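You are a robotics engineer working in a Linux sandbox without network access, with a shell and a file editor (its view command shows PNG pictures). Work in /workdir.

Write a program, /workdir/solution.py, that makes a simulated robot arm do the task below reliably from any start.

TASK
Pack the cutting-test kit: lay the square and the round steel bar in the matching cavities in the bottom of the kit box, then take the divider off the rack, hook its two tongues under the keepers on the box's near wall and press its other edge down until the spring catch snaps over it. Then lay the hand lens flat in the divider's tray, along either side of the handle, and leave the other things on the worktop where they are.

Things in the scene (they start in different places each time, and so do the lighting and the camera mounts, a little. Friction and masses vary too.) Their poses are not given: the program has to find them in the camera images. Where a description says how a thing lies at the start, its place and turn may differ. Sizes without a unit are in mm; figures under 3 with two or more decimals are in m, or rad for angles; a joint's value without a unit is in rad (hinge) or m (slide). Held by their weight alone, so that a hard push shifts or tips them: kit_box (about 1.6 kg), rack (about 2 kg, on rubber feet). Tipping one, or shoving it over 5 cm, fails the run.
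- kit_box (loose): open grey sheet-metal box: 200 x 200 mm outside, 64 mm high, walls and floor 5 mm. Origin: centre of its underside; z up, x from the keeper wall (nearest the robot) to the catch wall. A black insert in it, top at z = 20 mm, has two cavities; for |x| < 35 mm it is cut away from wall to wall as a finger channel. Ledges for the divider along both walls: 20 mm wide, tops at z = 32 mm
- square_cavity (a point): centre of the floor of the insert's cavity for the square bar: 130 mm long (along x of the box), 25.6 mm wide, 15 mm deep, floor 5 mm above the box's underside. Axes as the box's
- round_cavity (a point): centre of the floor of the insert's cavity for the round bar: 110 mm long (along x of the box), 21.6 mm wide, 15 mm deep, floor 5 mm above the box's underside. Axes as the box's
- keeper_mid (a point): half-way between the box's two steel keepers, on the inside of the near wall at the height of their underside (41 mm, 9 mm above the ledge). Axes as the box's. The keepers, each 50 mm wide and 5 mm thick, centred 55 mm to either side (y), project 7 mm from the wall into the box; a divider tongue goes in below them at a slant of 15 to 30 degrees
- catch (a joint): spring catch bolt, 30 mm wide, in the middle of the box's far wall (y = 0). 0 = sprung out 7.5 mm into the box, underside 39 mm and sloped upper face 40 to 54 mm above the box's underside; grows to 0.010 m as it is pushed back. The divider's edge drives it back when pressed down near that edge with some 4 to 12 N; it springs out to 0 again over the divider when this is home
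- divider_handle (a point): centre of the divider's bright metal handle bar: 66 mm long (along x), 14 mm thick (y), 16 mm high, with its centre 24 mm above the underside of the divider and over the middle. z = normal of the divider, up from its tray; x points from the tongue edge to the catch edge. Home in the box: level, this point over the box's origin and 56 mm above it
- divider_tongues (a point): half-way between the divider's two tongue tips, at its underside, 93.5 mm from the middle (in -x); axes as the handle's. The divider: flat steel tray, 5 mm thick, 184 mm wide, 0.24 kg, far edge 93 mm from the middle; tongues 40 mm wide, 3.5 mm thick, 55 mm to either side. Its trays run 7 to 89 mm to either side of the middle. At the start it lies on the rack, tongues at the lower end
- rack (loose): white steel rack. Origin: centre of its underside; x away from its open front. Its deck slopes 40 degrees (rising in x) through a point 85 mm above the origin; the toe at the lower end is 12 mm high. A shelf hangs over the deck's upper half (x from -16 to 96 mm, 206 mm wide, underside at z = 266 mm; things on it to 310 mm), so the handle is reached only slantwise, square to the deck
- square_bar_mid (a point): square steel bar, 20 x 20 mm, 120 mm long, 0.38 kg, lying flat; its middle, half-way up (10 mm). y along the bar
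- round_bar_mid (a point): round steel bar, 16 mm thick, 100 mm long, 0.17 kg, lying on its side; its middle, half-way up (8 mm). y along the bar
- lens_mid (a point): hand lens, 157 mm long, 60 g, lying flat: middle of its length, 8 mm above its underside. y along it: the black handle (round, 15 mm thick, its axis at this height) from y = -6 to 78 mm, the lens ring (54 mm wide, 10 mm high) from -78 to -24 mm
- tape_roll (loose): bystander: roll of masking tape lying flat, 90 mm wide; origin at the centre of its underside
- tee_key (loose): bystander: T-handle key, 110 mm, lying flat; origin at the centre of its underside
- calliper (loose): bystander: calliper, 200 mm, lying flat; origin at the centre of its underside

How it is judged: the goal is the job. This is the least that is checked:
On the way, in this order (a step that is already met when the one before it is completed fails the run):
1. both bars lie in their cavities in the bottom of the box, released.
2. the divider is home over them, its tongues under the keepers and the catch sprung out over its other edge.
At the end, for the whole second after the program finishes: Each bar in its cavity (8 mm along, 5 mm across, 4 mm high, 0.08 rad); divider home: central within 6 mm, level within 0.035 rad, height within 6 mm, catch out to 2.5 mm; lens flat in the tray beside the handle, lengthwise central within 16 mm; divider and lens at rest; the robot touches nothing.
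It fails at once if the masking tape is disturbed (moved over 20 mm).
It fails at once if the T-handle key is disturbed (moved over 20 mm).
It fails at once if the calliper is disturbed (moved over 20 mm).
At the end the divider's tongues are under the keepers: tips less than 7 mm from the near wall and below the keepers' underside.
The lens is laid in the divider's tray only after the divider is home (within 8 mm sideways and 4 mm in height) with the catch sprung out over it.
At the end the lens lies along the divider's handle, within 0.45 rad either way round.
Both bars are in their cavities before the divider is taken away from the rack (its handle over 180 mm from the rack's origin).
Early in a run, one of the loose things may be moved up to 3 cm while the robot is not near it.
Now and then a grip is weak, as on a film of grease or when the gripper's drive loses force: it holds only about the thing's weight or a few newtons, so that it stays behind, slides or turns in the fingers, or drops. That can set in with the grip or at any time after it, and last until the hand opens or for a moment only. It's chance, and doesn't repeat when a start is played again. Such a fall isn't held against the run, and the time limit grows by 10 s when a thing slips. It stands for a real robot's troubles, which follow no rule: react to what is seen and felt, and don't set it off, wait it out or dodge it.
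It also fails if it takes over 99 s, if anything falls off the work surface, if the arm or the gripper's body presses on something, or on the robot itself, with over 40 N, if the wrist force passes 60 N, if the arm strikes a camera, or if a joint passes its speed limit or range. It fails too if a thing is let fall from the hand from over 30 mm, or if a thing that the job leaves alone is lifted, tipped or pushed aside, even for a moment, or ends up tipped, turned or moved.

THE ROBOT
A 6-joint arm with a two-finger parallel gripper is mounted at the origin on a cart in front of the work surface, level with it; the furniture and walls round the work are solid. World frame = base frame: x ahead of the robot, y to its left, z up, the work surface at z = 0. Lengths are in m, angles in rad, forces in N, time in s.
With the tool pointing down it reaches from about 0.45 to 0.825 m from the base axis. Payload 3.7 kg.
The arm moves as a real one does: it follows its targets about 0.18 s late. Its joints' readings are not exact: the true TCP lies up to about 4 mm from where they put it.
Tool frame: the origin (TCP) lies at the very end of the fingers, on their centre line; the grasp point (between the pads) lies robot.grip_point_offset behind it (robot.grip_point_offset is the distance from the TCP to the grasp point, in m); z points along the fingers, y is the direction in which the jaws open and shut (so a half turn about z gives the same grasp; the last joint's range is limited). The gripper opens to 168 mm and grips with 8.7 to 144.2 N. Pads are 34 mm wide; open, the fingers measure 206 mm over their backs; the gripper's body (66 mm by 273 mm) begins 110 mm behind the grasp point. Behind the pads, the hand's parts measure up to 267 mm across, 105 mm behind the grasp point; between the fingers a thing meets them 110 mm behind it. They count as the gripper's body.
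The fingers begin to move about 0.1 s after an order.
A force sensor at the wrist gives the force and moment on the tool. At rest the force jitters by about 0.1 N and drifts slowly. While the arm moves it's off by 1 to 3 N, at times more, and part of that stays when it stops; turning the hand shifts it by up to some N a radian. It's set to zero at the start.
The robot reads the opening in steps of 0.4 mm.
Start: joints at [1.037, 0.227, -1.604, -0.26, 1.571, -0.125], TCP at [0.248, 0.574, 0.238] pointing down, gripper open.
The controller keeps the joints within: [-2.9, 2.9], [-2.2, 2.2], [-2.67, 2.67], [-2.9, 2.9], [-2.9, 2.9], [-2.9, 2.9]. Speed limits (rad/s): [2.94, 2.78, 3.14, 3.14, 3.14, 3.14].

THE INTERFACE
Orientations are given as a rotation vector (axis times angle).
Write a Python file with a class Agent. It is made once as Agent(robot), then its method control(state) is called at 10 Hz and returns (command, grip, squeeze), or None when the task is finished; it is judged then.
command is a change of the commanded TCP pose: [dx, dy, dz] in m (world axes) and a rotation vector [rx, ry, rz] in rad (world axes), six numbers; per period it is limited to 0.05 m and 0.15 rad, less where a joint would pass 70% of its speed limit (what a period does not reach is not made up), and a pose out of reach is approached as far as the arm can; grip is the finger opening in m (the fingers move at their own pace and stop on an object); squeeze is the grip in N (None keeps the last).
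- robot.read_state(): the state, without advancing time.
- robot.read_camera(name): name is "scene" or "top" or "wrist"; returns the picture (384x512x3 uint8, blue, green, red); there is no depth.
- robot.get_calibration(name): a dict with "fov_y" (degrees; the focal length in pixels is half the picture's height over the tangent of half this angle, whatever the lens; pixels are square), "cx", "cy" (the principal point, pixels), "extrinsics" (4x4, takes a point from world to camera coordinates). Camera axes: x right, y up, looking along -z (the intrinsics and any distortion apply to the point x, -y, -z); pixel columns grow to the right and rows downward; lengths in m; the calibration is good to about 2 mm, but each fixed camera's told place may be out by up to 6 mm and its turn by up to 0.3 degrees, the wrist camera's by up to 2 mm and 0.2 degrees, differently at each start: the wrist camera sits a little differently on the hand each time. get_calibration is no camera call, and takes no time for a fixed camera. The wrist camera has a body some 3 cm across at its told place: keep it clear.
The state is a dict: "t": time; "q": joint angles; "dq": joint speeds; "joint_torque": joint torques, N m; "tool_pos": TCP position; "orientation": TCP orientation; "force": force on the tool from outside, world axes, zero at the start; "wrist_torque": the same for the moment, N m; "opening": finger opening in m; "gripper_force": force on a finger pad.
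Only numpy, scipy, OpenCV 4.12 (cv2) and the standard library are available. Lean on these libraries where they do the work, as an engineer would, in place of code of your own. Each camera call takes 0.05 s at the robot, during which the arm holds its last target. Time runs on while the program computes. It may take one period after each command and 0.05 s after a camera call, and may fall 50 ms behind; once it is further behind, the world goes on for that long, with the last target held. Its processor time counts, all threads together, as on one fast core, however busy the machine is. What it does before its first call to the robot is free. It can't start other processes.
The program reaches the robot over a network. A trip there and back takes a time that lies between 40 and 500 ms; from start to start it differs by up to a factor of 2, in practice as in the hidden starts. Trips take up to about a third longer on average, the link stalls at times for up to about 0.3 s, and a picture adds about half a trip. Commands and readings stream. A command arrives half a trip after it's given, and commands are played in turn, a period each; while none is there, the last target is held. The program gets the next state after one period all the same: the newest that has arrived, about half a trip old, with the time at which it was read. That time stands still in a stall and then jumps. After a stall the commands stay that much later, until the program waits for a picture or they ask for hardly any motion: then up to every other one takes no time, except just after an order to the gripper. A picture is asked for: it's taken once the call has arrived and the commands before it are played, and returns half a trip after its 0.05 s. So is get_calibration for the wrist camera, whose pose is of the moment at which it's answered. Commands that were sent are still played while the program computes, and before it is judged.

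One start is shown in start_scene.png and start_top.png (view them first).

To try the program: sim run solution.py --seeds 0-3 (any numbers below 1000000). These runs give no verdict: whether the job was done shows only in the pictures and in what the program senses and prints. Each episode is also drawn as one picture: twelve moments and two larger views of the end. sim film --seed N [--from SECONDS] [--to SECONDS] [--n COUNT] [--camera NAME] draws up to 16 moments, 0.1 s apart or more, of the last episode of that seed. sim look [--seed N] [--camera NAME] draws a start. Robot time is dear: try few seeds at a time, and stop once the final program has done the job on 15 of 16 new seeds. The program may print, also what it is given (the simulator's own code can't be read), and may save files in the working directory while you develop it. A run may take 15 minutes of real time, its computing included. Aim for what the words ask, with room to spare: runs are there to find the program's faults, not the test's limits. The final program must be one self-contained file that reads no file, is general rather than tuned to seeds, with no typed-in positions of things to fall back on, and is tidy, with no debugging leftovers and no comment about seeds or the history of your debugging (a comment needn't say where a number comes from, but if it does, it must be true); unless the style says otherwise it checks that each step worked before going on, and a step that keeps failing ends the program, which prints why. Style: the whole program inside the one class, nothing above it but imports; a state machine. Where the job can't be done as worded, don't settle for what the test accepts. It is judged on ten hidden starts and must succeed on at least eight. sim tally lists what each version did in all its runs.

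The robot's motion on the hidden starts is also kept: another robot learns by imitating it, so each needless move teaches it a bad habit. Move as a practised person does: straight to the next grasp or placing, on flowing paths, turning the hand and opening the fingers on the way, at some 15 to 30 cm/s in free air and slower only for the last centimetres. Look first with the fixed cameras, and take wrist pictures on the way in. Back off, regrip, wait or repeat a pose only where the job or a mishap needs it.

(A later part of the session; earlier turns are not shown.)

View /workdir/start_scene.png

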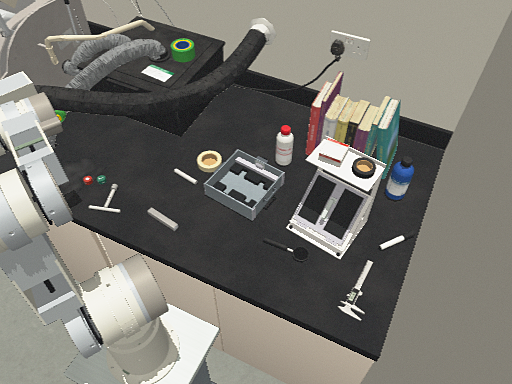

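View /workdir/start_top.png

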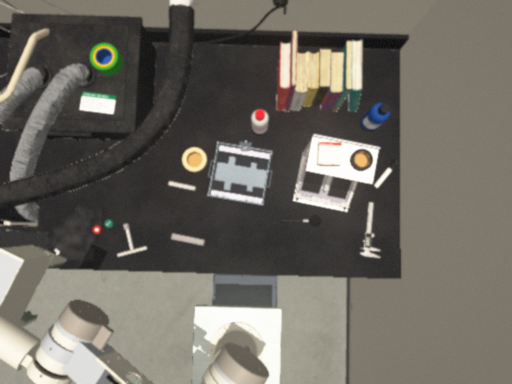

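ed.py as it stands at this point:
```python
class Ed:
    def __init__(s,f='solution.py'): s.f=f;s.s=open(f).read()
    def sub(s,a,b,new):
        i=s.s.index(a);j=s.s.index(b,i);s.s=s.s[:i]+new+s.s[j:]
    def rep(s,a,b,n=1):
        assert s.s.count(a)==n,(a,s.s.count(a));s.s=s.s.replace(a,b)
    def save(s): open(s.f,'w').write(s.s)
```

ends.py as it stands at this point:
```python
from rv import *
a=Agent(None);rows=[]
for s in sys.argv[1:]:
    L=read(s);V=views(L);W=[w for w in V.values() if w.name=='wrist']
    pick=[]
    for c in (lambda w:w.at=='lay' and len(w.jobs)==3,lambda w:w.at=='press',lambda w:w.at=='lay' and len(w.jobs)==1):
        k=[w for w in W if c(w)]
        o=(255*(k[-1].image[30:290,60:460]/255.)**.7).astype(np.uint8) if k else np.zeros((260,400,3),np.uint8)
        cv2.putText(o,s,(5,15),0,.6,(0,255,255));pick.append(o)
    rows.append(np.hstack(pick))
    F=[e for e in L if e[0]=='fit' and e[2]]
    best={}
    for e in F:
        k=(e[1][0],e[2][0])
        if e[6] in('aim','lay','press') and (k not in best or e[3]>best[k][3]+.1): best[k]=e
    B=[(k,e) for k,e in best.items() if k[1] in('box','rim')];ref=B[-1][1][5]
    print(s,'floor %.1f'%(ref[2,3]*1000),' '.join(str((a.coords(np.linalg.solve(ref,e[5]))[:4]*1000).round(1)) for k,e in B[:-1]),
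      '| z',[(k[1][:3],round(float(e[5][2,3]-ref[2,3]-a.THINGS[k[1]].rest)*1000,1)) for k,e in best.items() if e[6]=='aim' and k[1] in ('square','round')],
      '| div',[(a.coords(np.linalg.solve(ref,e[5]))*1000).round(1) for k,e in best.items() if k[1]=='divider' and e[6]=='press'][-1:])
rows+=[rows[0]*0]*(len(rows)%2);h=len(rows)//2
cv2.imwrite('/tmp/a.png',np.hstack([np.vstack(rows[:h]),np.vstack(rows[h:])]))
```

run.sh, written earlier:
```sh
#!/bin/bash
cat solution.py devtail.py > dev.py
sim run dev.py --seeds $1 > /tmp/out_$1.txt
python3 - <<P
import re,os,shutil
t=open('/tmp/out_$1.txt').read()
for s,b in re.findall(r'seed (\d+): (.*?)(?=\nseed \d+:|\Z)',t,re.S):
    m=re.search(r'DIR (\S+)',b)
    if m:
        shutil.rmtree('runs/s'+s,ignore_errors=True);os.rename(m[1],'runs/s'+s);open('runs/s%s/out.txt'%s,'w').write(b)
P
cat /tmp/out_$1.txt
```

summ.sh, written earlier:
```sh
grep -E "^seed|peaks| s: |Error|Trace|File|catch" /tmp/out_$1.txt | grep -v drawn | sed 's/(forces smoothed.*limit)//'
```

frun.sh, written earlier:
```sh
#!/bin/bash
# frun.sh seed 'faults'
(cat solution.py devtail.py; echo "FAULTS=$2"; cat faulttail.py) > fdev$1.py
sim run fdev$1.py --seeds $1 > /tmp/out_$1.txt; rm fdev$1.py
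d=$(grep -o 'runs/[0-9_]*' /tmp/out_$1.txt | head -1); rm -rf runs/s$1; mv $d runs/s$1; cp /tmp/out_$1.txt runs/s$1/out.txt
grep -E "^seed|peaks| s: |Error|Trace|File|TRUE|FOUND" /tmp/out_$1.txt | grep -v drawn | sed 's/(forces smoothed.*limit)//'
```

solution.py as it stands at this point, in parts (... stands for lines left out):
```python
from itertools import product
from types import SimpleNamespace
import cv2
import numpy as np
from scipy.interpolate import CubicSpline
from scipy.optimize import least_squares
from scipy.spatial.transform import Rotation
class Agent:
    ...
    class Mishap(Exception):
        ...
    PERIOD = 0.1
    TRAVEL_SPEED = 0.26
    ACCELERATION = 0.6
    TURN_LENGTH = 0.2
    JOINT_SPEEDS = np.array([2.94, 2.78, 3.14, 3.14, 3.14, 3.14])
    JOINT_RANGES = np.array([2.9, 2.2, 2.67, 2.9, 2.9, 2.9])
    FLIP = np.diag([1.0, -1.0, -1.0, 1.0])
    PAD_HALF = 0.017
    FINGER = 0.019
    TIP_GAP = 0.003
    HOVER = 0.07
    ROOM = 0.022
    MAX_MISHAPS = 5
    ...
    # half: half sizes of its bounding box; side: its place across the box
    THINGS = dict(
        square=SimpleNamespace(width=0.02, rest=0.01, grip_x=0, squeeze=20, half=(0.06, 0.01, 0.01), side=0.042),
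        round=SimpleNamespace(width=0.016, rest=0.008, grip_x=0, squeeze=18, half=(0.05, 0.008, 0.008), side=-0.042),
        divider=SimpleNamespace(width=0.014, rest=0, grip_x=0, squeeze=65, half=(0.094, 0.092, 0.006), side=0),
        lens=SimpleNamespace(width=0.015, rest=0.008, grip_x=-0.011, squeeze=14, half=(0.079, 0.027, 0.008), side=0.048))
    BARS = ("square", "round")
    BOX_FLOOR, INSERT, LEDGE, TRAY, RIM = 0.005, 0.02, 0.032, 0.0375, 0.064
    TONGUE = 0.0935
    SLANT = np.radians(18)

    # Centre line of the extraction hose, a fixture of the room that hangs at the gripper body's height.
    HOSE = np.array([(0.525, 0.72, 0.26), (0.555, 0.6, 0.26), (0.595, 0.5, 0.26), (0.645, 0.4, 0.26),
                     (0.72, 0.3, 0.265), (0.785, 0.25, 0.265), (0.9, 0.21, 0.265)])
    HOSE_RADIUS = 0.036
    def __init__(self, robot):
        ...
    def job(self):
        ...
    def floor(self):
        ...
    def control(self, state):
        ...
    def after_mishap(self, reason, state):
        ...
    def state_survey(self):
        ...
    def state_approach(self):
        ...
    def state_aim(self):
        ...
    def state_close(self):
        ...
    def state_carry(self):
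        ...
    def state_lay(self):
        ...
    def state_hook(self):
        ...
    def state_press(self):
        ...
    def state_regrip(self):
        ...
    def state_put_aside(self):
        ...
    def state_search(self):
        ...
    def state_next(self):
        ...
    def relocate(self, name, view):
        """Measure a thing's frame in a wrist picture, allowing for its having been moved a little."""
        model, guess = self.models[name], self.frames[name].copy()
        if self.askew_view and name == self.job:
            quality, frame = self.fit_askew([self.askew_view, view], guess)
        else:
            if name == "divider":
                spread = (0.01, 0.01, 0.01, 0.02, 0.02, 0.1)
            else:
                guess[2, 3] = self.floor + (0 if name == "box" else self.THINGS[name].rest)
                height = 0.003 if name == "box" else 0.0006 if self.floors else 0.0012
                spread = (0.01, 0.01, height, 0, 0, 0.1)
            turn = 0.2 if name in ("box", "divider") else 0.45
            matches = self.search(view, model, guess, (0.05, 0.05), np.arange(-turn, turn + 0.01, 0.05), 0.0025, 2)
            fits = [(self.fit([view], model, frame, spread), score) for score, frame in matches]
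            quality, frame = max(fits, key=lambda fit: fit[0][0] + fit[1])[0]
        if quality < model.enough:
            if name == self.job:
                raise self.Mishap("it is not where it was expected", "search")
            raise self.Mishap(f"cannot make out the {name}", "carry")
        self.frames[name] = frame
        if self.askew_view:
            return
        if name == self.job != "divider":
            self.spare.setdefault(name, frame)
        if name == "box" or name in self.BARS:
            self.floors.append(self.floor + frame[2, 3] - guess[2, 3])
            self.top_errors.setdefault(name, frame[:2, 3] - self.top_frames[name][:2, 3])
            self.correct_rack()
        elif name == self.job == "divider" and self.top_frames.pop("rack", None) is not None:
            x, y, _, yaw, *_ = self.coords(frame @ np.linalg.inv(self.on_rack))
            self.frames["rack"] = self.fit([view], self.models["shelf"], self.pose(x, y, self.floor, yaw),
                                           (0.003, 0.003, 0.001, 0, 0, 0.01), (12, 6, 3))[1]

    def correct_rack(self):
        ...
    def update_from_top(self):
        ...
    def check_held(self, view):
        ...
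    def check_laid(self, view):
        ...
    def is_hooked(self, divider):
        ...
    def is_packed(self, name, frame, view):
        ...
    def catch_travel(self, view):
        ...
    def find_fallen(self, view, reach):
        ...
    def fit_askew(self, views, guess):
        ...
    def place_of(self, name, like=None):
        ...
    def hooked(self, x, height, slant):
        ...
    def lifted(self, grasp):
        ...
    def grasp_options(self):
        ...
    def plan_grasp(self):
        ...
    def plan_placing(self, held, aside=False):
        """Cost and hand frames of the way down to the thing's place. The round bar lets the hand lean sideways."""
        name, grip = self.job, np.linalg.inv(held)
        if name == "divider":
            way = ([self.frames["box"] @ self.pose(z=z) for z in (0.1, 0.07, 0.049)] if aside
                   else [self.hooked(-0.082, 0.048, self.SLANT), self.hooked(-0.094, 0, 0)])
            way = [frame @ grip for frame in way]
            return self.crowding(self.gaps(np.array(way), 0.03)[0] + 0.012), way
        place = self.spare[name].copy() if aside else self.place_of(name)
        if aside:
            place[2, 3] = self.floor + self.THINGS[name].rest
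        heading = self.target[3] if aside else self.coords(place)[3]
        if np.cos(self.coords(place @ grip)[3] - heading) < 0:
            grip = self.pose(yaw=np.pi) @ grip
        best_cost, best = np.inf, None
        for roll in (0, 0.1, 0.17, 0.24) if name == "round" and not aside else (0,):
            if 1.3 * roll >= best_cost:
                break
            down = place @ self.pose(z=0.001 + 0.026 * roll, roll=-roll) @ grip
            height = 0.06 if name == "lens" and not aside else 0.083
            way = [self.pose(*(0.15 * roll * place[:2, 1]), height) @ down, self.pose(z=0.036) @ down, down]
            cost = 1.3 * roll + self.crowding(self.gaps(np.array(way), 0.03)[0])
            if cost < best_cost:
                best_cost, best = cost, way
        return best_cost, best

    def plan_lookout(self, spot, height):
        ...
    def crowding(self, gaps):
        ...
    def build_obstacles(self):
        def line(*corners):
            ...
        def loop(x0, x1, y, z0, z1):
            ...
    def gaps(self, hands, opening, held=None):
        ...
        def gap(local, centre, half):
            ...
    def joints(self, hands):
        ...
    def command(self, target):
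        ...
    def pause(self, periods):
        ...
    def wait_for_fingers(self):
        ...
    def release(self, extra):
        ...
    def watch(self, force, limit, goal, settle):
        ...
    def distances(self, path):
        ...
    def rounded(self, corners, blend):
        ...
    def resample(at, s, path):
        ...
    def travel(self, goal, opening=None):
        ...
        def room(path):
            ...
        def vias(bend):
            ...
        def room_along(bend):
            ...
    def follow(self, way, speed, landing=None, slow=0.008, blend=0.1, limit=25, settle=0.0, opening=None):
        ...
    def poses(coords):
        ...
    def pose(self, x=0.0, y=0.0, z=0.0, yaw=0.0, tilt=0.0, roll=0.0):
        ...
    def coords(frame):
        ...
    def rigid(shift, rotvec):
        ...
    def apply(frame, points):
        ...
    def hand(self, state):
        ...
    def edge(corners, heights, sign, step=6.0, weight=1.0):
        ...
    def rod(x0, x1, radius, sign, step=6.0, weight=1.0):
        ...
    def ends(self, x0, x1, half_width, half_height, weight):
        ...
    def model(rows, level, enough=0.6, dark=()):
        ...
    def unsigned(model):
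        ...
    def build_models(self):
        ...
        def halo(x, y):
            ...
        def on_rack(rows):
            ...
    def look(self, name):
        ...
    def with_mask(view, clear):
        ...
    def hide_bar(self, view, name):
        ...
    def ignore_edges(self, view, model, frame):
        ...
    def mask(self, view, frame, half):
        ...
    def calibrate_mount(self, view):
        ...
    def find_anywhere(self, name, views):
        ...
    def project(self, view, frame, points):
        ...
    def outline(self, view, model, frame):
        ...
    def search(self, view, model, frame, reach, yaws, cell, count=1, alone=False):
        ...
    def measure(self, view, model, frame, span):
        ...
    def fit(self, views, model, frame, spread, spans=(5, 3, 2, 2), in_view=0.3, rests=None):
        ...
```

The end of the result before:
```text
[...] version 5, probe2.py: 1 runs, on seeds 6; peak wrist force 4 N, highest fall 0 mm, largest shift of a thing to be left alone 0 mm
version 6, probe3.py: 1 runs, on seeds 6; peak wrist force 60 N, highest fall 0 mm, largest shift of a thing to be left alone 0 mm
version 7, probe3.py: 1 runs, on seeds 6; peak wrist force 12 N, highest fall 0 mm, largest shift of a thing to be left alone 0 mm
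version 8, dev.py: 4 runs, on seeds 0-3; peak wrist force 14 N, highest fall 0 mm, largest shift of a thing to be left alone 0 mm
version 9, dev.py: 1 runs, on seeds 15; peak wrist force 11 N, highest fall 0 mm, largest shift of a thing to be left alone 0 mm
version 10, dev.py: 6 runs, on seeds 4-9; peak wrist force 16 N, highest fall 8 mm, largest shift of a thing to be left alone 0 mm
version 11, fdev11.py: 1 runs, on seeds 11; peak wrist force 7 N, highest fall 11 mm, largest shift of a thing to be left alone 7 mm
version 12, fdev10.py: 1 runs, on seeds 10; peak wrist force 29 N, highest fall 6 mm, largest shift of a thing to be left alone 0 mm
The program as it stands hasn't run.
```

```bash
cd /workdir && sed -n 641,666p solution.py; echo ......; sed -n 897,1100p solution.py; wc -l solution.py
```

```text
        if np.linalg.norm(self.now["force"] - force) > limit:
            yield self.coords(hand)
            yield from self.pause(3)
            self.leave = [self.pose(z=0.04) @ hand]
            if np.linalg.norm(hand[:3, 3] - goal[:3, 3]) < settle:
                return True
            self.box_in_doubt |= self.job == "divider"
            raise self.Mishap("the hand has run into something", "search" if self.held is None else "carry")
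        return False

    def distances(self, path):
        steps = np.diff(path, axis=0) * np.repeat([1, self.TURN_LENGTH], 3)
        return np.r_[0, np.cumsum(np.linalg.norm(steps, axis=1))]

    def rounded(self, corners, blend):
        """Poses along a polyline whose corners are rounded off."""
        corners = np.array(corners)
        sides = np.maximum(np.diff(self.distances(corners)), 1e-6)
        u = np.linspace(0, 1, 24)[:, None]
        path = [corners[:1]]
        for k in range(1, len(corners) - 1):
            a = corners[k] + (corners[k - 1] - corners[k]) * min(0.5, blend / sides[k - 1])
            b = corners[k] + (corners[k + 1] - corners[k]) * min(0.5, blend / sides[k])
            path.append((1 - u) ** 2 * a + 2 * u * (1 - u) * corners[k] + u ** 2 * b)
        return np.vstack(path + [corners[-1:]])

......
    def calibrate_mount(self, view):
        """Correct the wrist camera's seat by the outline of the green pads against the beige hand."""
        rows = []
        for side in (1, -1):
            y = side * (500 * self.now["opening"] + 8.6)
            rows += [([[13.8 + 0.004 * z, y, z]] * 9, [0, 0, side], 0, 4) for z in np.linspace(5, 56, 12)]
            rows += [([[x, y, 65.5]] * 9, [side, 0, 0], 0, 4) for x in np.linspace(10, -6, 12)]
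            rows += [([[33.65, 0.63 * (y - side * k) + 2.3, 121.5]] * 9, [0, 1, 0], 0, 4) for k in np.linspace(2, 6, 5)]
        pads = self.model(rows, 0)
        to_camera = self.pose(*-self.mount[:3, 3])
        pads.profile = self.apply(to_camera, pads.profile)
        _, green, red = cv2.split(cv2.GaussianBlur(view.image.astype(np.float32), (0, 0), 0.6))
        view.grey = 50 + 300 * (red - green) / (red + green + 1)
        view.clear[:] = 1
        view.camera = to_camera @ self.mount
        quality, seen = self.fit([view], pads, np.eye(4), [0.001] * 3 + [0.0015] * 3, (6, 3, 2))
        if quality > 0.7:
            self.mount = np.linalg.inv(seen @ to_camera) @ view.camera

    def find_anywhere(self, name, views):
        """Search the whole of the worktop within reach with the fixed cameras."""
        model, loose = self.models[name], name in self.THINGS
        centre = self.pose(0.56, 0, self.THINGS[name].rest if loose else 0)
        yaws = np.arange(0, 2 * np.pi, 0.11) if name == "lens" else np.arange(0, np.pi, 0.087) if loose else np.arange(-0.9, 0.91, 0.075)
        view, cell = (views[1], 0.003) if name == "lens" else (views[0], 0.004)
        best_score, best = 0, None
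        for score, frame in self.search(view, model, centre, (0.26, 0.5), yaws, cell, 4 if loose else 1, alone=loose):
            fits = [self.fit([v], model, frame, (0.01, 0.01, 0, 0, 0, 0.1), (3, 2, 2) if v is view else (6, 3, 2)) for v in views]
            quality, frame = fits[1 if name == "lens" else 0]
            score += 0.15 * (fits[0][0] + fits[1][0])
            if quality > model.enough and score > best_score:
                best_score, best = score, frame
        return best

    def project(self, view, frame, points):
        p = self.apply(np.linalg.solve(view.camera, frame), points)
        return view.centre + view.focal * p[..., :2] * (1, -1) / np.maximum(-p[..., 2:], 0.01)

    def outline(self, view, model, frame):
        """The model's edge points as this view shows them, their pixels and their outward normals."""
        pixels = self.project(view, frame, model.profile)
        along = self.project(view, frame, model.profile[:, 4] + 0.001 * model.tangent) - pixels[:, 4]
        normal = along[:, ::-1] * (-1, 1) / (np.linalg.norm(along, axis=1, keepdims=True) + 1e-9)
        pick = np.arange(len(normal)), np.einsum("nkd,nd->nk", pixels, normal).argmax(1)
        return model.profile[pick], pixels[pick], normal

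    def search(self, view, model, frame, reach, yaws, cell, count=1, alone=False):
        """The best matches (score, frame) of the model's edges, shifted and turned in the frame's plane.

        alone: the thing lies on the dark worktop with nothing bright close by.
        """
        plane = frame @ self.pose(z=model.level)
        pad = int(np.linalg.norm(model.profile[..., :2], axis=2).max() * 1.4 / cell) + 2
        nx, ny = (int(r / cell) for r in reach)
        square = np.float32([(-1, -1), (1, -1), (1, 1), (-1, 1)]) * 10
        warp = cv2.getPerspectiveTransform(square[:, ::-1] + np.float32((ny + pad, nx + pad)),
                                           np.float32(self.project(view, plane, np.c_[square * cell, np.zeros(4)])))
        size = 2 * (ny + pad) + 1, 2 * (nx + pad) + 1
        flat = np.log(cv2.warpPerspective(view.grey, warp, size, flags=cv2.INTER_LINEAR | cv2.WARP_INVERSE_MAP) + 8)
        hidden = cv2.erode(cv2.warpPerspective(view.clear, warp, size, flags=cv2.INTER_NEAREST | cv2.WARP_INVERSE_MAP), None) == 0
        slope, direction = cv2.cartToPolar(cv2.Sobel(flat, -1, 0, 1) / -4, cv2.Sobel(flat, -1, 1, 0) / -4)
        strength = slope / (slope + (0.15 if (model.sign == 0).any() else 0.35))
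        strength *= cv2.warpPerspective(view.ignored, warp, size, flags=cv2.INTER_NEAREST | cv2.WARP_INVERSE_MAP) == 0
        maps = [np.where(hidden, np.float32(0.2), strength * np.square(np.square(np.maximum(np.cos(direction - k * np.pi / 8), 0))))
                for k in range(16)]
        maps += [np.maximum(maps[k], maps[k - 8]) for k in range(16)]
        bright = np.clip(flat - np.median(flat) - 0.3, 0, 1) * ~hidden
        level = np.abs(model.profile[:, 4, 2] - model.level) < 0.06
        eye = np.linalg.solve(plane, view.camera)[:3, 3]
        best = np.zeros((2 * nx + 1, 2 * ny + 1), np.float32)
        best_yaw = np.zeros_like(best)
        for yaw in yaws:
            turned = self.pose(yaw=yaw)
            points = self.apply(turned, self.outline(view, model, frame @ turned)[0]) - (0, 0, model.level)
            points = eye[:2] + (points[:, :2] - eye[:2]) * eye[2] / (eye[2] - points[:, 2:])
            facing = yaw + np.arctan2(-model.tangent[:, 0], model.tangent[:, 1]) + np.pi * (model.sign < 0)
            bins = np.rint(facing * 8 / np.pi).astype(int) % 16 + 16 * (model.sign == 0)
            terms = list(zip(points[level], [maps[k] for k in bins[level]], model.weight[level] / model.weight[level].sum()))
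            if alone:
                terms += [(point, bright, -1 / len(model.dark)) for point in model.dark @ turned[:2, :2].T]
            cells = np.clip(np.rint(np.array([term[0] for term in terms]) / cell).astype(int) + pad, 0, 2 * pad)
            score = np.zeros_like(best)
            for (i, j), (_, response, weight) in zip(cells, terms):
                score = cv2.scaleAdd(response[i:i + 2 * nx + 1, j:j + 2 * ny + 1], weight, score)
            best_yaw[score > best] = yaw
            best = np.maximum(best, score)
        matches = []
        for _ in range(count):
            _, score, _, (j, i) = cv2.minMaxLoc(best)
            matches.append((score, frame @ self.pose((i - nx) * cell, (j - ny) * cell, 0, best_yaw[i, j])))
            cv2.circle(best, (j, i), int(0.03 / cell), 0, -1)
        return matches

    def measure(self, view, model, frame, span):
        """For each edge point, the offset in pixels along its normal to the picture's nearest matching edge."""
        points, pixels, normal = self.outline(view, model, frame)
        steps = np.arange(-span - 1, span + 1.01, 0.5)
        lines = np.float32(pixels[:, None] + steps[:, None] * normal[:, None])
        grey = cv2.remap(view.grey, lines, None, cv2.INTER_LINEAR)
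        clear = cv2.remap(view.clear, lines, None, cv2.INTER_NEAREST) > 0
        seen = clear[:, np.abs(steps) <= 2].all(1)
        drop = grey[:, :-2] - grey[:, 2:]
        drop = np.where(model.sign[:, None] == 0, np.abs(drop), drop * model.sign[:, None])
        contrast = drop[:, 1:-1] / (np.abs(grey[:, 2:-2]) + 10)
        peak = (drop[:, 1:-1] >= drop[:, :-2]) & (drop[:, 1:-1] > drop[:, 2:]) & (contrast > 0.04) & clear[:, 2:-2]
        peak &= cv2.remap(view.ignored, lines[:, 2:-2], None, cv2.INTER_NEAREST) == 0
        merit = np.where(peak, contrast / (np.abs(contrast) + 0.15) - 0.3 * (steps[2:-2] / span) ** 2, -9)
        rows, k = np.arange(len(points)), merit.argmax(1)
        a, b, c = drop[rows, k], drop[rows, k + 1], drop[rows, k + 2]
        found = seen & peak[rows, k]
        offset = np.where(found, steps[k + 2] + 0.25 * (a - c) / np.minimum(a - 2 * b + c, -1e-6), 0)
        return points, pixels, normal, offset, found, seen

    def fit(self, views, model, frame, spread, spans=(5, 3, 2, 2), in_view=0.3, rests=None):
        """Refine a frame on the pictures' edges; returns the share of edge points that agree, and the frame.

        spread: how far the frame may be out along and about its own axes. A seventh unknown is the
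        bloom, by which bright parts look larger than they are. in_view: the least share of the model
        that is counted as being in view. rests: a point of the model and the height it is known to have.
        """
        spread = np.r_[spread, 0.5]
        total = np.zeros(7)
        for span in spans:
            columns = []
            for view in views:
                points, pixels, normal, offset, found, seen = self.measure(view, model, frame, span)
                moved = self.project(view, frame, points[:, None] + 1e-5 * np.eye(3)) - pixels[:, None]
                slope = np.einsum("nkd,nd->nk", moved, normal) / 1e-5
                columns.append((np.c_[slope, np.cross(points, slope), model.sign] * spread,
                                offset - model.sign * total[6] * spread[6], model.weight * found, model.weight * seen))
            slope, offset, weight, visible = map(np.concatenate, zip(*columns))
            prior, pull = np.eye(7), -total
            if rests:
                rise = np.r_[frame[2, :3], np.cross(rests[0], frame[2, :3]), 0] * spread / 0.0005
                prior = prior + np.outer(rise, rise)
                pull = pull + rise * (rests[1] - self.apply(frame, rests[0])[2]) / 0.0005
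            step = np.zeros(7)
            for scale in (span, span / 2, span / 4, span / 4):
                trust = 2 * weight / (1 + ((offset - slope @ step) / scale) ** 2) ** 2
                step = np.linalg.solve((slope.T * trust) @ slope + prior, slope.T @ (trust * offset) + pull)
            total += step
            frame = frame @ self.rigid((step * spread)[:3], (step * spread)[3:6])
        agreeing = weight[np.abs(offset - slope @ step) < 0.9].sum()
        return agreeing / max(visible.sum(), in_view * len(views) * model.weight.sum()), frame
1040 solution.py
```

```bash
cd /workdir && python3 - <<'P'
from ed import Ed
e=Ed()
e.rep("place = self.spare[name].copy() if aside else self.place_of(name)","place = self.spare.get(name, self.top_frames[name]).copy() if aside else self.place_of(name)")
e.rep("        if quality < model.enough:\n            if name == self.job:","        if quality < (0.5 if self.askew_view else model.enough):\n            if name == self.job:")
e.rep("BOX_FLOOR, INSERT, LEDGE, TRAY, RIM = 0.005, 0.02, 0.032, 0.0375, 0.064","BOX_FLOOR, INSERT, LEDGE, TRAY = 0.005, 0.02, 0.032, 0.0375")
e.save()
P
grep -n "RIM" solution.py
./frun.sh 11 "dict(square=(0,.1,.078,.7),round=(-.02,.14,.025,.7),divider=(0,-.04,.07,-.1),lens=(0,-.05,.06,-.1))"
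```

```text
seed 11: ran (67.39 s, 1.07 s of it while the program computed)
  peaks : {'wrist_N': 24.89, 'joint_speed': 0.52}
       TRUE approx [0.615  0.0761 0.078  0.558  0.     0.    ]
    9.2 s: square: injected drop
       FOUND 5 [ 0.6271  0.126   0.0456 -1.9866  0.6562  0.    ]
       TRUE approx [0.6055 0.1189 0.0203 0.5614 0.     0.    ]
    28.1 s: round: injected drop
       FOUND 12 [ 0.6017  0.1273  0.009  -2.6528  0.076   0.    ]
       TRUE approx [ 0.5991 -0.0617  0.0675 -0.2375  0.      0.    ]
    45.0 s: divider: injected drop
       FOUND 19 [ 0.5987 -0.0614  0.0602 -0.2401 -0.0029 -0.    ]
       TRUE approx [ 0.5978 -0.0718  0.0575 -0.2362  0.      0.    ]
    64.0 s: lens: injected drop
       FOUND 26 [ 0.598  -0.069   0.0428 -0.2672 -0.      0.    ]
    66.0 s: the kit is packed
```

```bash
cd /workdir && cat runs/s11/out.txt | cut -c1-170 | grep -v "fit " ; python3 ends.py 11; python3 rv.py 11
```

View /tmp/a.png

```text
seed 11: ran (67.39 s, 1.07 s of it while the program computed)
  peaks (forces smoothed over 0.04 s; joint_speed as a share of its limit): {'wrist_N': 24.89, 'joint_speed': 0.52}
  printed:
    DIR runs/219870519_2558
    0.0 approach ['square'] [ 0.2499  0.5712  0.2369  1.1658 -0.0001  0.0001] cpu 0.33
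    3.5 aim ['square'] [0.4851 0.2542 0.0758 1.7286 0.15   0.    ] cpu 0.00
    5.2 close ['square'] [0.4962 0.24   0.0056 1.734  0.15   0.    ] cpu 0.00
    5.7 carry ['square'] [0.4962 0.2397 0.0087 1.734  0.15   0.    ] cpu 0.07
       TRUE approx [0.615  0.0761 0.078  0.558  0.     0.    ]
    9.2 s: square: injected drop
    9.2 search ['square'] [ 0.6189  0.0785  0.0771  0.558   0.15   -0.    ] cpu 0.00
       FOUND 5 [ 0.6271  0.126   0.0456 -1.9866  0.6562  0.    ]
    10.5 approach ['square'] [ 0.5926  0.0341  0.1494  0.5686 -0.0001 -0.    ] cpu 0.17
    12.2 aim ['square'] [ 0.6309  0.1346  0.1142  1.155  -0.0062 -0.    ] cpu 0.00
    13.6 close ['square'] [ 0.6302  0.1332  0.046   1.1508 -0.0585 -0.    ] cpu 0.00
    14.3 carry ['square'] [ 0.6303  0.1333  0.0489  1.1508 -0.0585 -0.    ] cpu 0.07
    16.4 lay ['square'] [ 0.6189  0.0184  0.1031 -0.1384  0.65    0.    ] cpu 0.00
    18.7 approach ['round'] [ 0.6229  0.0176  0.0311 -0.1371  0.6579  0.0002] cpu 0.02
    21.4 aim ['round'] [ 0.5424  0.2056  0.073  -1.4997  0.      0.    ] cpu 0.00
    22.9 close ['round'] [ 0.547   0.2078  0.0002 -1.5047  0.      0.    ] cpu 0.00
    23.5 carry ['round'] [ 0.547   0.2078  0.0031 -1.5047  0.      0.    ] cpu 0.08
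       TRUE approx [0.6055 0.1189 0.0203 0.5614 0.     0.    ]
    28.1 s: round: injected drop
    28.1 search ['round'] [0.6055 0.1189 0.0183 0.5614 0.     0.    ] cpu 0.00
       FOUND 12 [ 0.6017  0.1273  0.009  -2.6528  0.076   0.    ]
    29.6 approach ['round'] [ 0.583   0.0766  0.1477  0.5591  0.0023 -0.    ] cpu 0.14
    31.0 aim ['round'] [ 0.601   0.1269  0.076   0.4888  0.074  -0.    ] cpu 0.00
    32.4 close ['round'] [ 0.6061  0.129   0.0048  0.4802  0.107  -0.    ] cpu 0.00
    33.0 carry ['round'] [ 0.6059  0.1289  0.0079  0.4802  0.107  -0.    ] cpu 0.11
    34.7 lay ['round'] [ 0.6033 -0.0665  0.09   -0.1361  0.15   -0.    ] cpu 0.00
    37.0 approach ['divider'] [ 0.6028 -0.0639  0.0123 -0.1324  0.15   -0.    ] cpu 0.01
    39.4 aim ['divider'] [ 0.5189 -0.2923  0.143  -0.5481  0.6981  0.    ] cpu 0.00
    40.9 close ['divider'] [ 0.5592 -0.3166  0.09   -0.5448  0.6943 -0.0038] cpu 0.00
    41.4 carry ['divider'] [ 0.5577 -0.3157  0.0922 -0.5448  0.6943 -0.0038] cpu 0.12
       TRUE approx [ 0.5991 -0.0617  0.0675 -0.2375  0.      0.    ]
    45.0 s: divider: injected drop
    45.0 search ['divider'] [ 0.5991 -0.0617  0.0831 -0.2375  0.      0.    ] cpu 0.00
       FOUND 19 [ 0.5987 -0.0614  0.0602 -0.2401 -0.0029 -0.    ]
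    46.1 approach ['divider'] [ 0.5731 -0.0702  0.1493 -0.2378 -0.0003 -0.    ] cpu 0.18
    47.2 aim ['divider'] [ 0.599  -0.0615  0.1427 -0.2401 -0.0029 -0.    ] cpu 0.00
    48.6 close ['divider'] [ 0.5996 -0.0617  0.0736 -0.2405 -0.0076 -0.0028] cpu 0.00
    49.1 carry ['divider'] [ 0.5996 -0.0617  0.0765 -0.2405 -0.0076 -0.0028] cpu 0.00
    50.5 hook ['divider'] [ 0.6068 -0.0219  0.1184 -0.1381  0.3142 -0.    ] cpu 0.00
    52.2 press ['divider'] [ 0.5972 -0.0206  0.069  -0.1363  0.2806 -0.0011] cpu 0.01
       catch -0.0010000000000000009
    55.0 approach ['lens'] [ 0.6037 -0.0215  0.0466 -0.136  -0.028  -0.0009] cpu 0.02
    57.8 aim ['lens'] [ 0.3796 -0.2453  0.074  -1.5962  0.      0.    ] cpu 0.00
    59.3 close ['lens'] [ 0.3891 -0.2395  0.0014 -1.7063  0.      0.    ] cpu 0.00
    59.9 carry ['lens'] [ 0.3891 -0.2395  0.0043 -1.7063  0.      0.    ] cpu 0.07
       TRUE approx [ 0.5978 -0.0718  0.0575 -0.2362  0.      0.    ]
    64.0 s: lens: injected drop
    64.0 search ['lens'] [ 0.5871 -0.0692  0.0561 -0.2362  0.      0.    ] cpu 0.00
       FOUND 26 [ 0.598  -0.069   0.0428 -0.2672 -0.      0.    ]
    65.3 next [] [ 0.5691 -0.0812  0.15   -0.2362  0.      0.    ] cpu 0.26
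    66.0 s: the kit is packed
    66.0 done [] [ 0.5691 -0.0812  0.15   -0.2362  0.      0.    ] cpu 0.00
seed 11 drawn, picture: /workdir/pics/film_39_11.png
1 run
11 floor -2.5 [ 0.7  0.1 -2.2 -0.5] [ 1.4 -0.1 -2.1 -2.3] [-0.8  0.4  0.5  3.8] [-0.   0.1  0.1 -1.3] | z [('squ', 1.6), ('squ', 40.5), ('rou', -0.3), ('rou', 0.2)] | div [array([-1.1,  0.7, 32.4, -0.8, -6. ,  2.3])]
```

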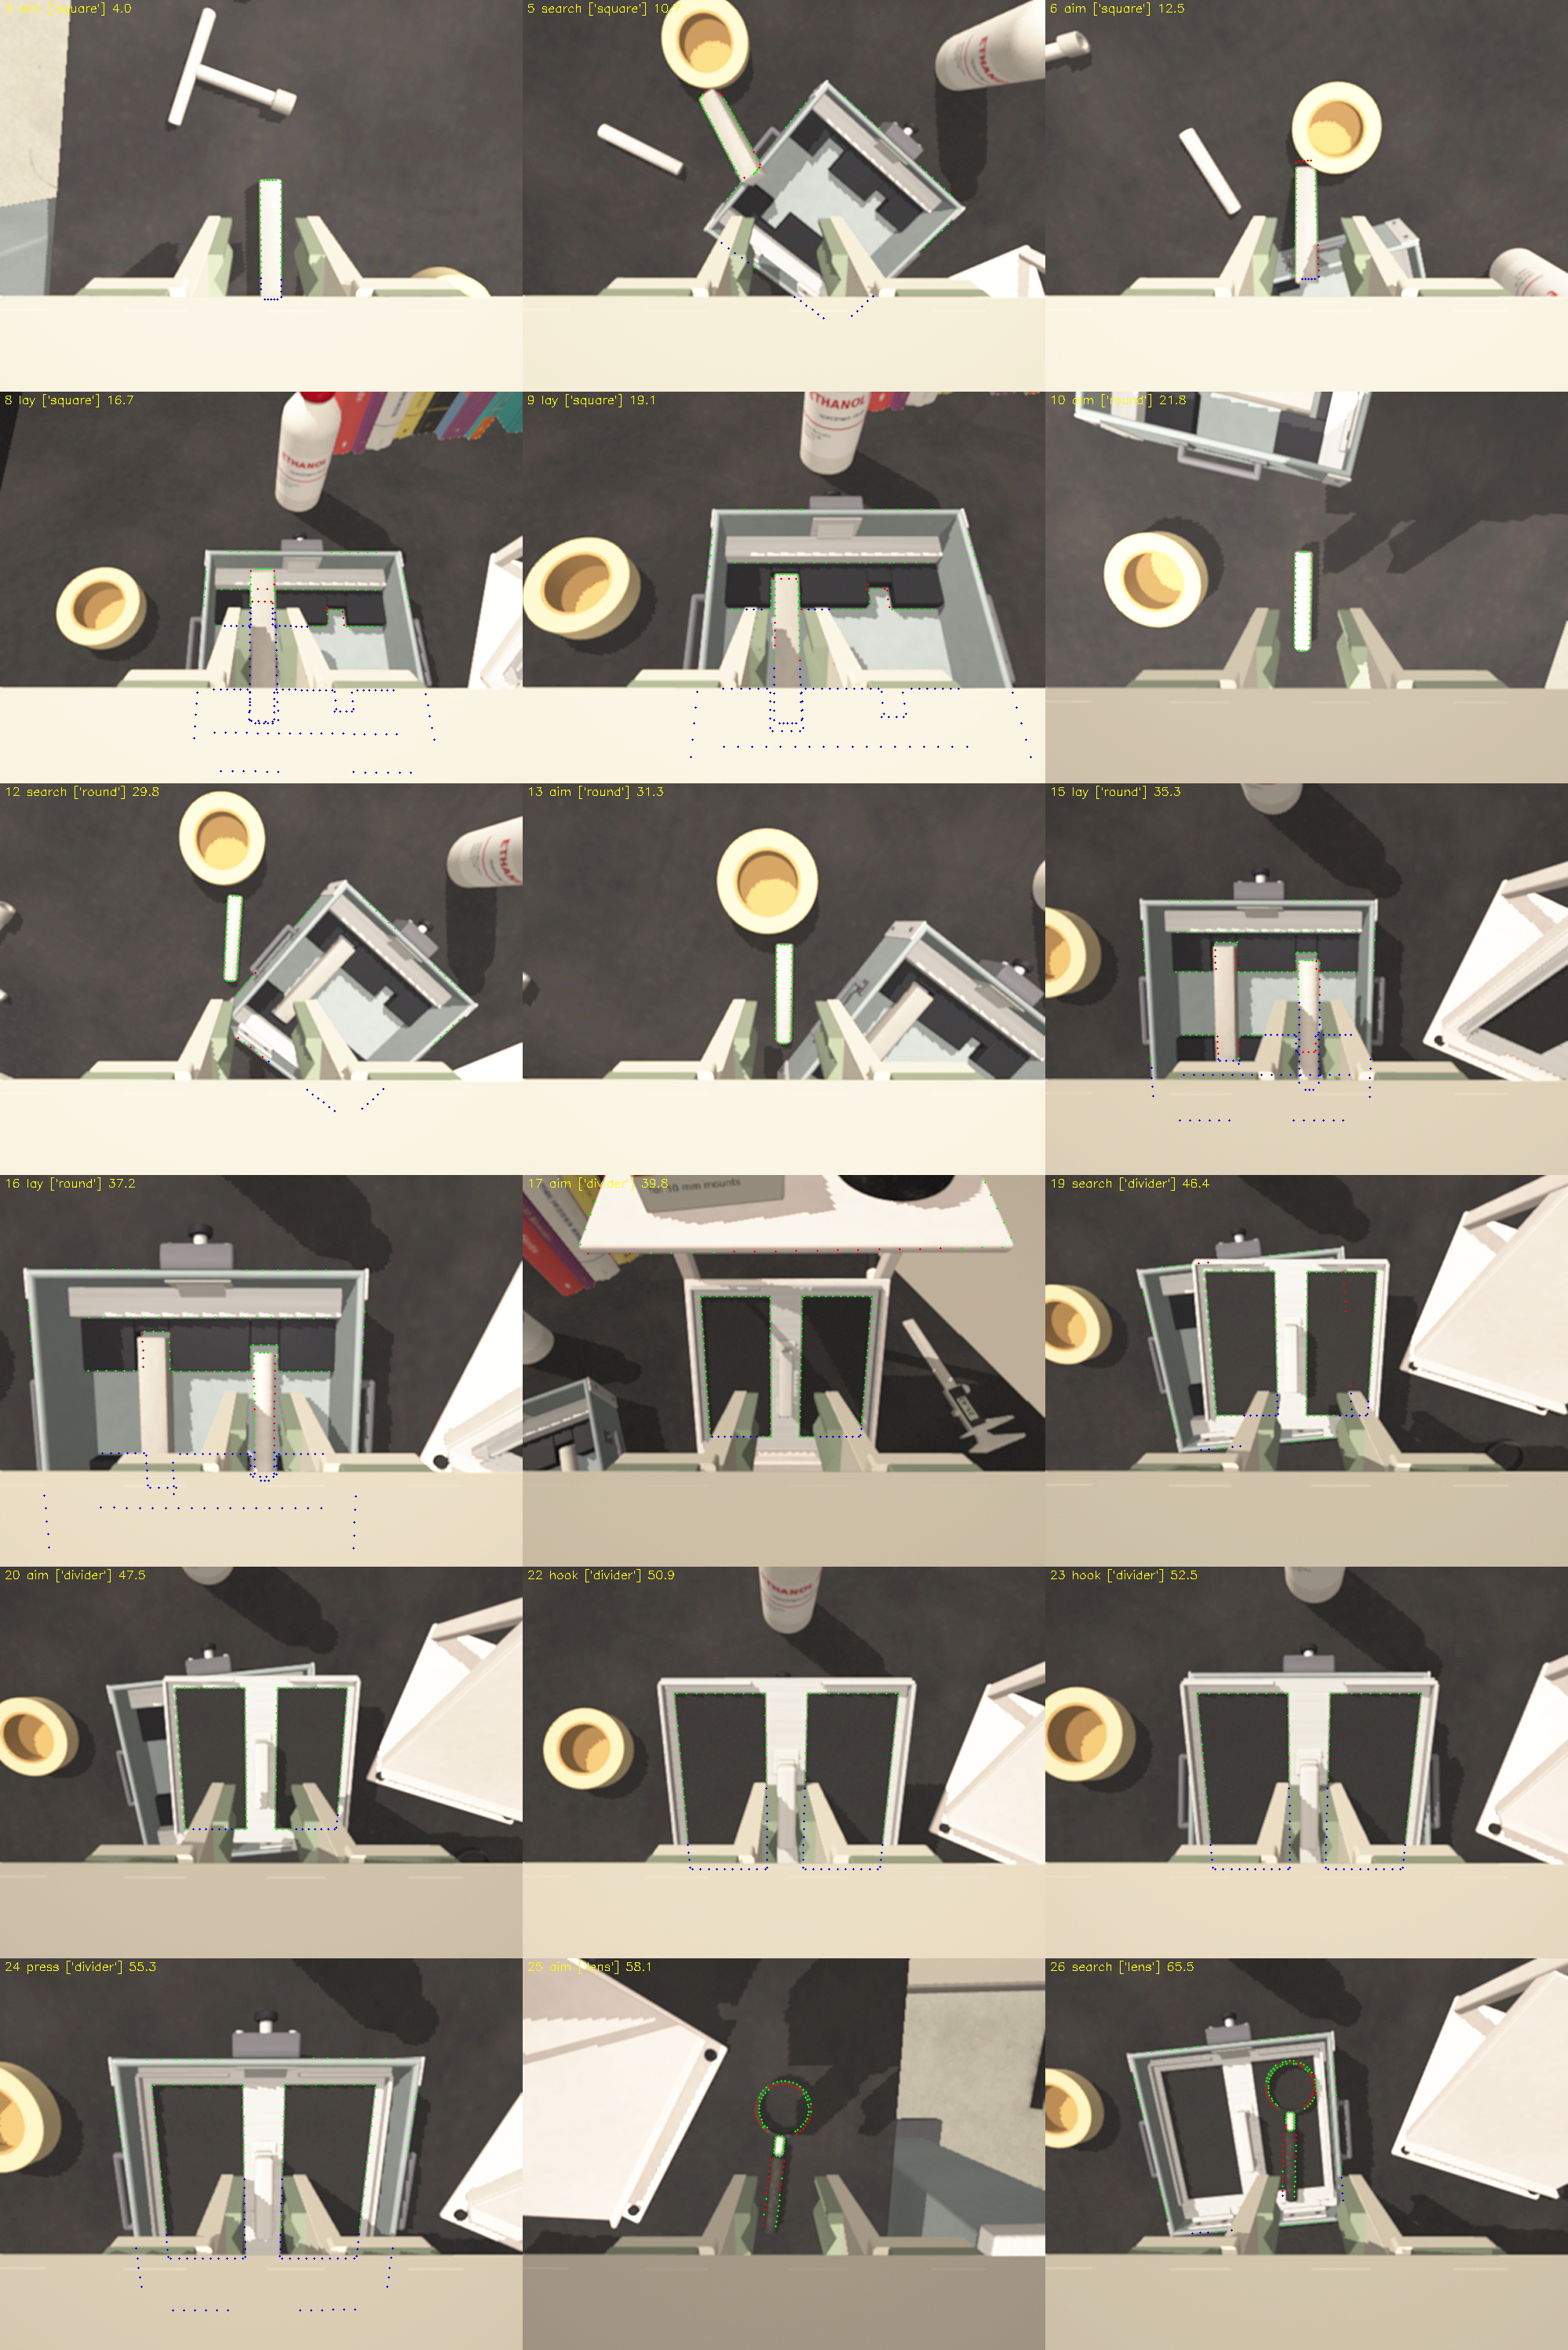

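```bash
cd /workdir && for s in 0 12 14 17 19; do ./run.sh $s >/dev/null; bash summ.sh $s; done; python3 ends.py 0 12 14 17 19
```

View /tmp/a.png

```text
seed 0: ran (42.55 s, 0.42 s of it while the program computed)
  peaks : {'wrist_N': 9.35, 'joint_speed': 0.29}
       catch -0.0005000000000000004
    41.2 s: the kit is packed
seed 12: ran (43.36 s, 0.38 s of it while the program computed)
  peaks : {'wrist_N': 7.8, 'joint_speed': 0.38}
       catch -0.0005000000000000004
    41.9 s: the kit is packed
seed 14: ran (41.88 s, 0.52 s of it while the program computed)
  peaks : {'wrist_N': 7.28, 'joint_speed': 0.47}
       catch -0.0010000000000000009
    40.5 s: the kit is packed
seed 17: ran (41.08 s, 0.67 s of it while the program computed)
  peaks : {'wrist_N': 7.45, 'joint_speed': 0.49}
       catch -0.0015000000000000013
    39.6 s: the kit is packed
seed 19: ran (46.7 s, 0.58 s of it while the program computed)
  peaks : {'wrist_N': 38.01, 'joint_speed': 0.43}
    20.6 s: round: the hand has run into something
       catch -0.0005000000000000004
    45.3 s: the kit is packed
0 floor -2.0 [-1.1  0.   0.5  3.2] [-0.1 -0.1  0.5  0.2] [-0.2  0.1  0.1  3.5] [ 0.4 -0.3 -0.2  1.7] | z [('rou', 1.6), ('squ', 1.1)] | div [array([  0.3,   0. ,  32.6,  -0.6, -11. ,   4.5])]
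12 floor -3.0 [-0.8  0.3  1.2  4.9] [ 0.  -0.1  0.8  0.3] [1.9 0.3 2.5 2.7] [ 1.  -0.5 -0.6  3.3] | z [('rou', 3.4), ('squ', 1.8)] | div [array([ 1. , -0.1, 32.8,  0.8, -9.7,  5. ])]
14 floor -2.2 [-0.3  0.1 -0.1  1.9] [ 0.1 -0.2 -0.1  1.3] [-0.9  0.2  0.2  4.2] [-0.4 -0.2 -0.   0.8] | z [('squ', 1.2), ('rou', 0.9)] | div [array([-0.5, -0. , 31.9,  1.8,  3.7,  7.6])]
17 floor -2.1 [-0.6 -0.1  0.3  0.6] [ 0.1 -0.4  0.5 -0.9] [-0.9  0.2  0.2  2. ] [-0.2 -0.   0.1 -0.2] | z [('squ', -0.6), ('rou', 0.2)] | div [array([ -0.7,   0.2,  32.1,  -0.3, -11.6,   1.6])]
19 floor -2.8 [-0.1 -0.1  0.6  4.6] [ 0.5 -0.2  0.5  2.3] [-0.3 -0.1 -1.6  2.5] [-0.1 -0.1 -1.8  1.2] [ 0.8  0.  -1.1  2.6] | z [('squ', 1.8), ('rou', 1.2)] | div [array([ 1.1,  0.5, 32.7,  1.8, -4. ,  4. ])]
```

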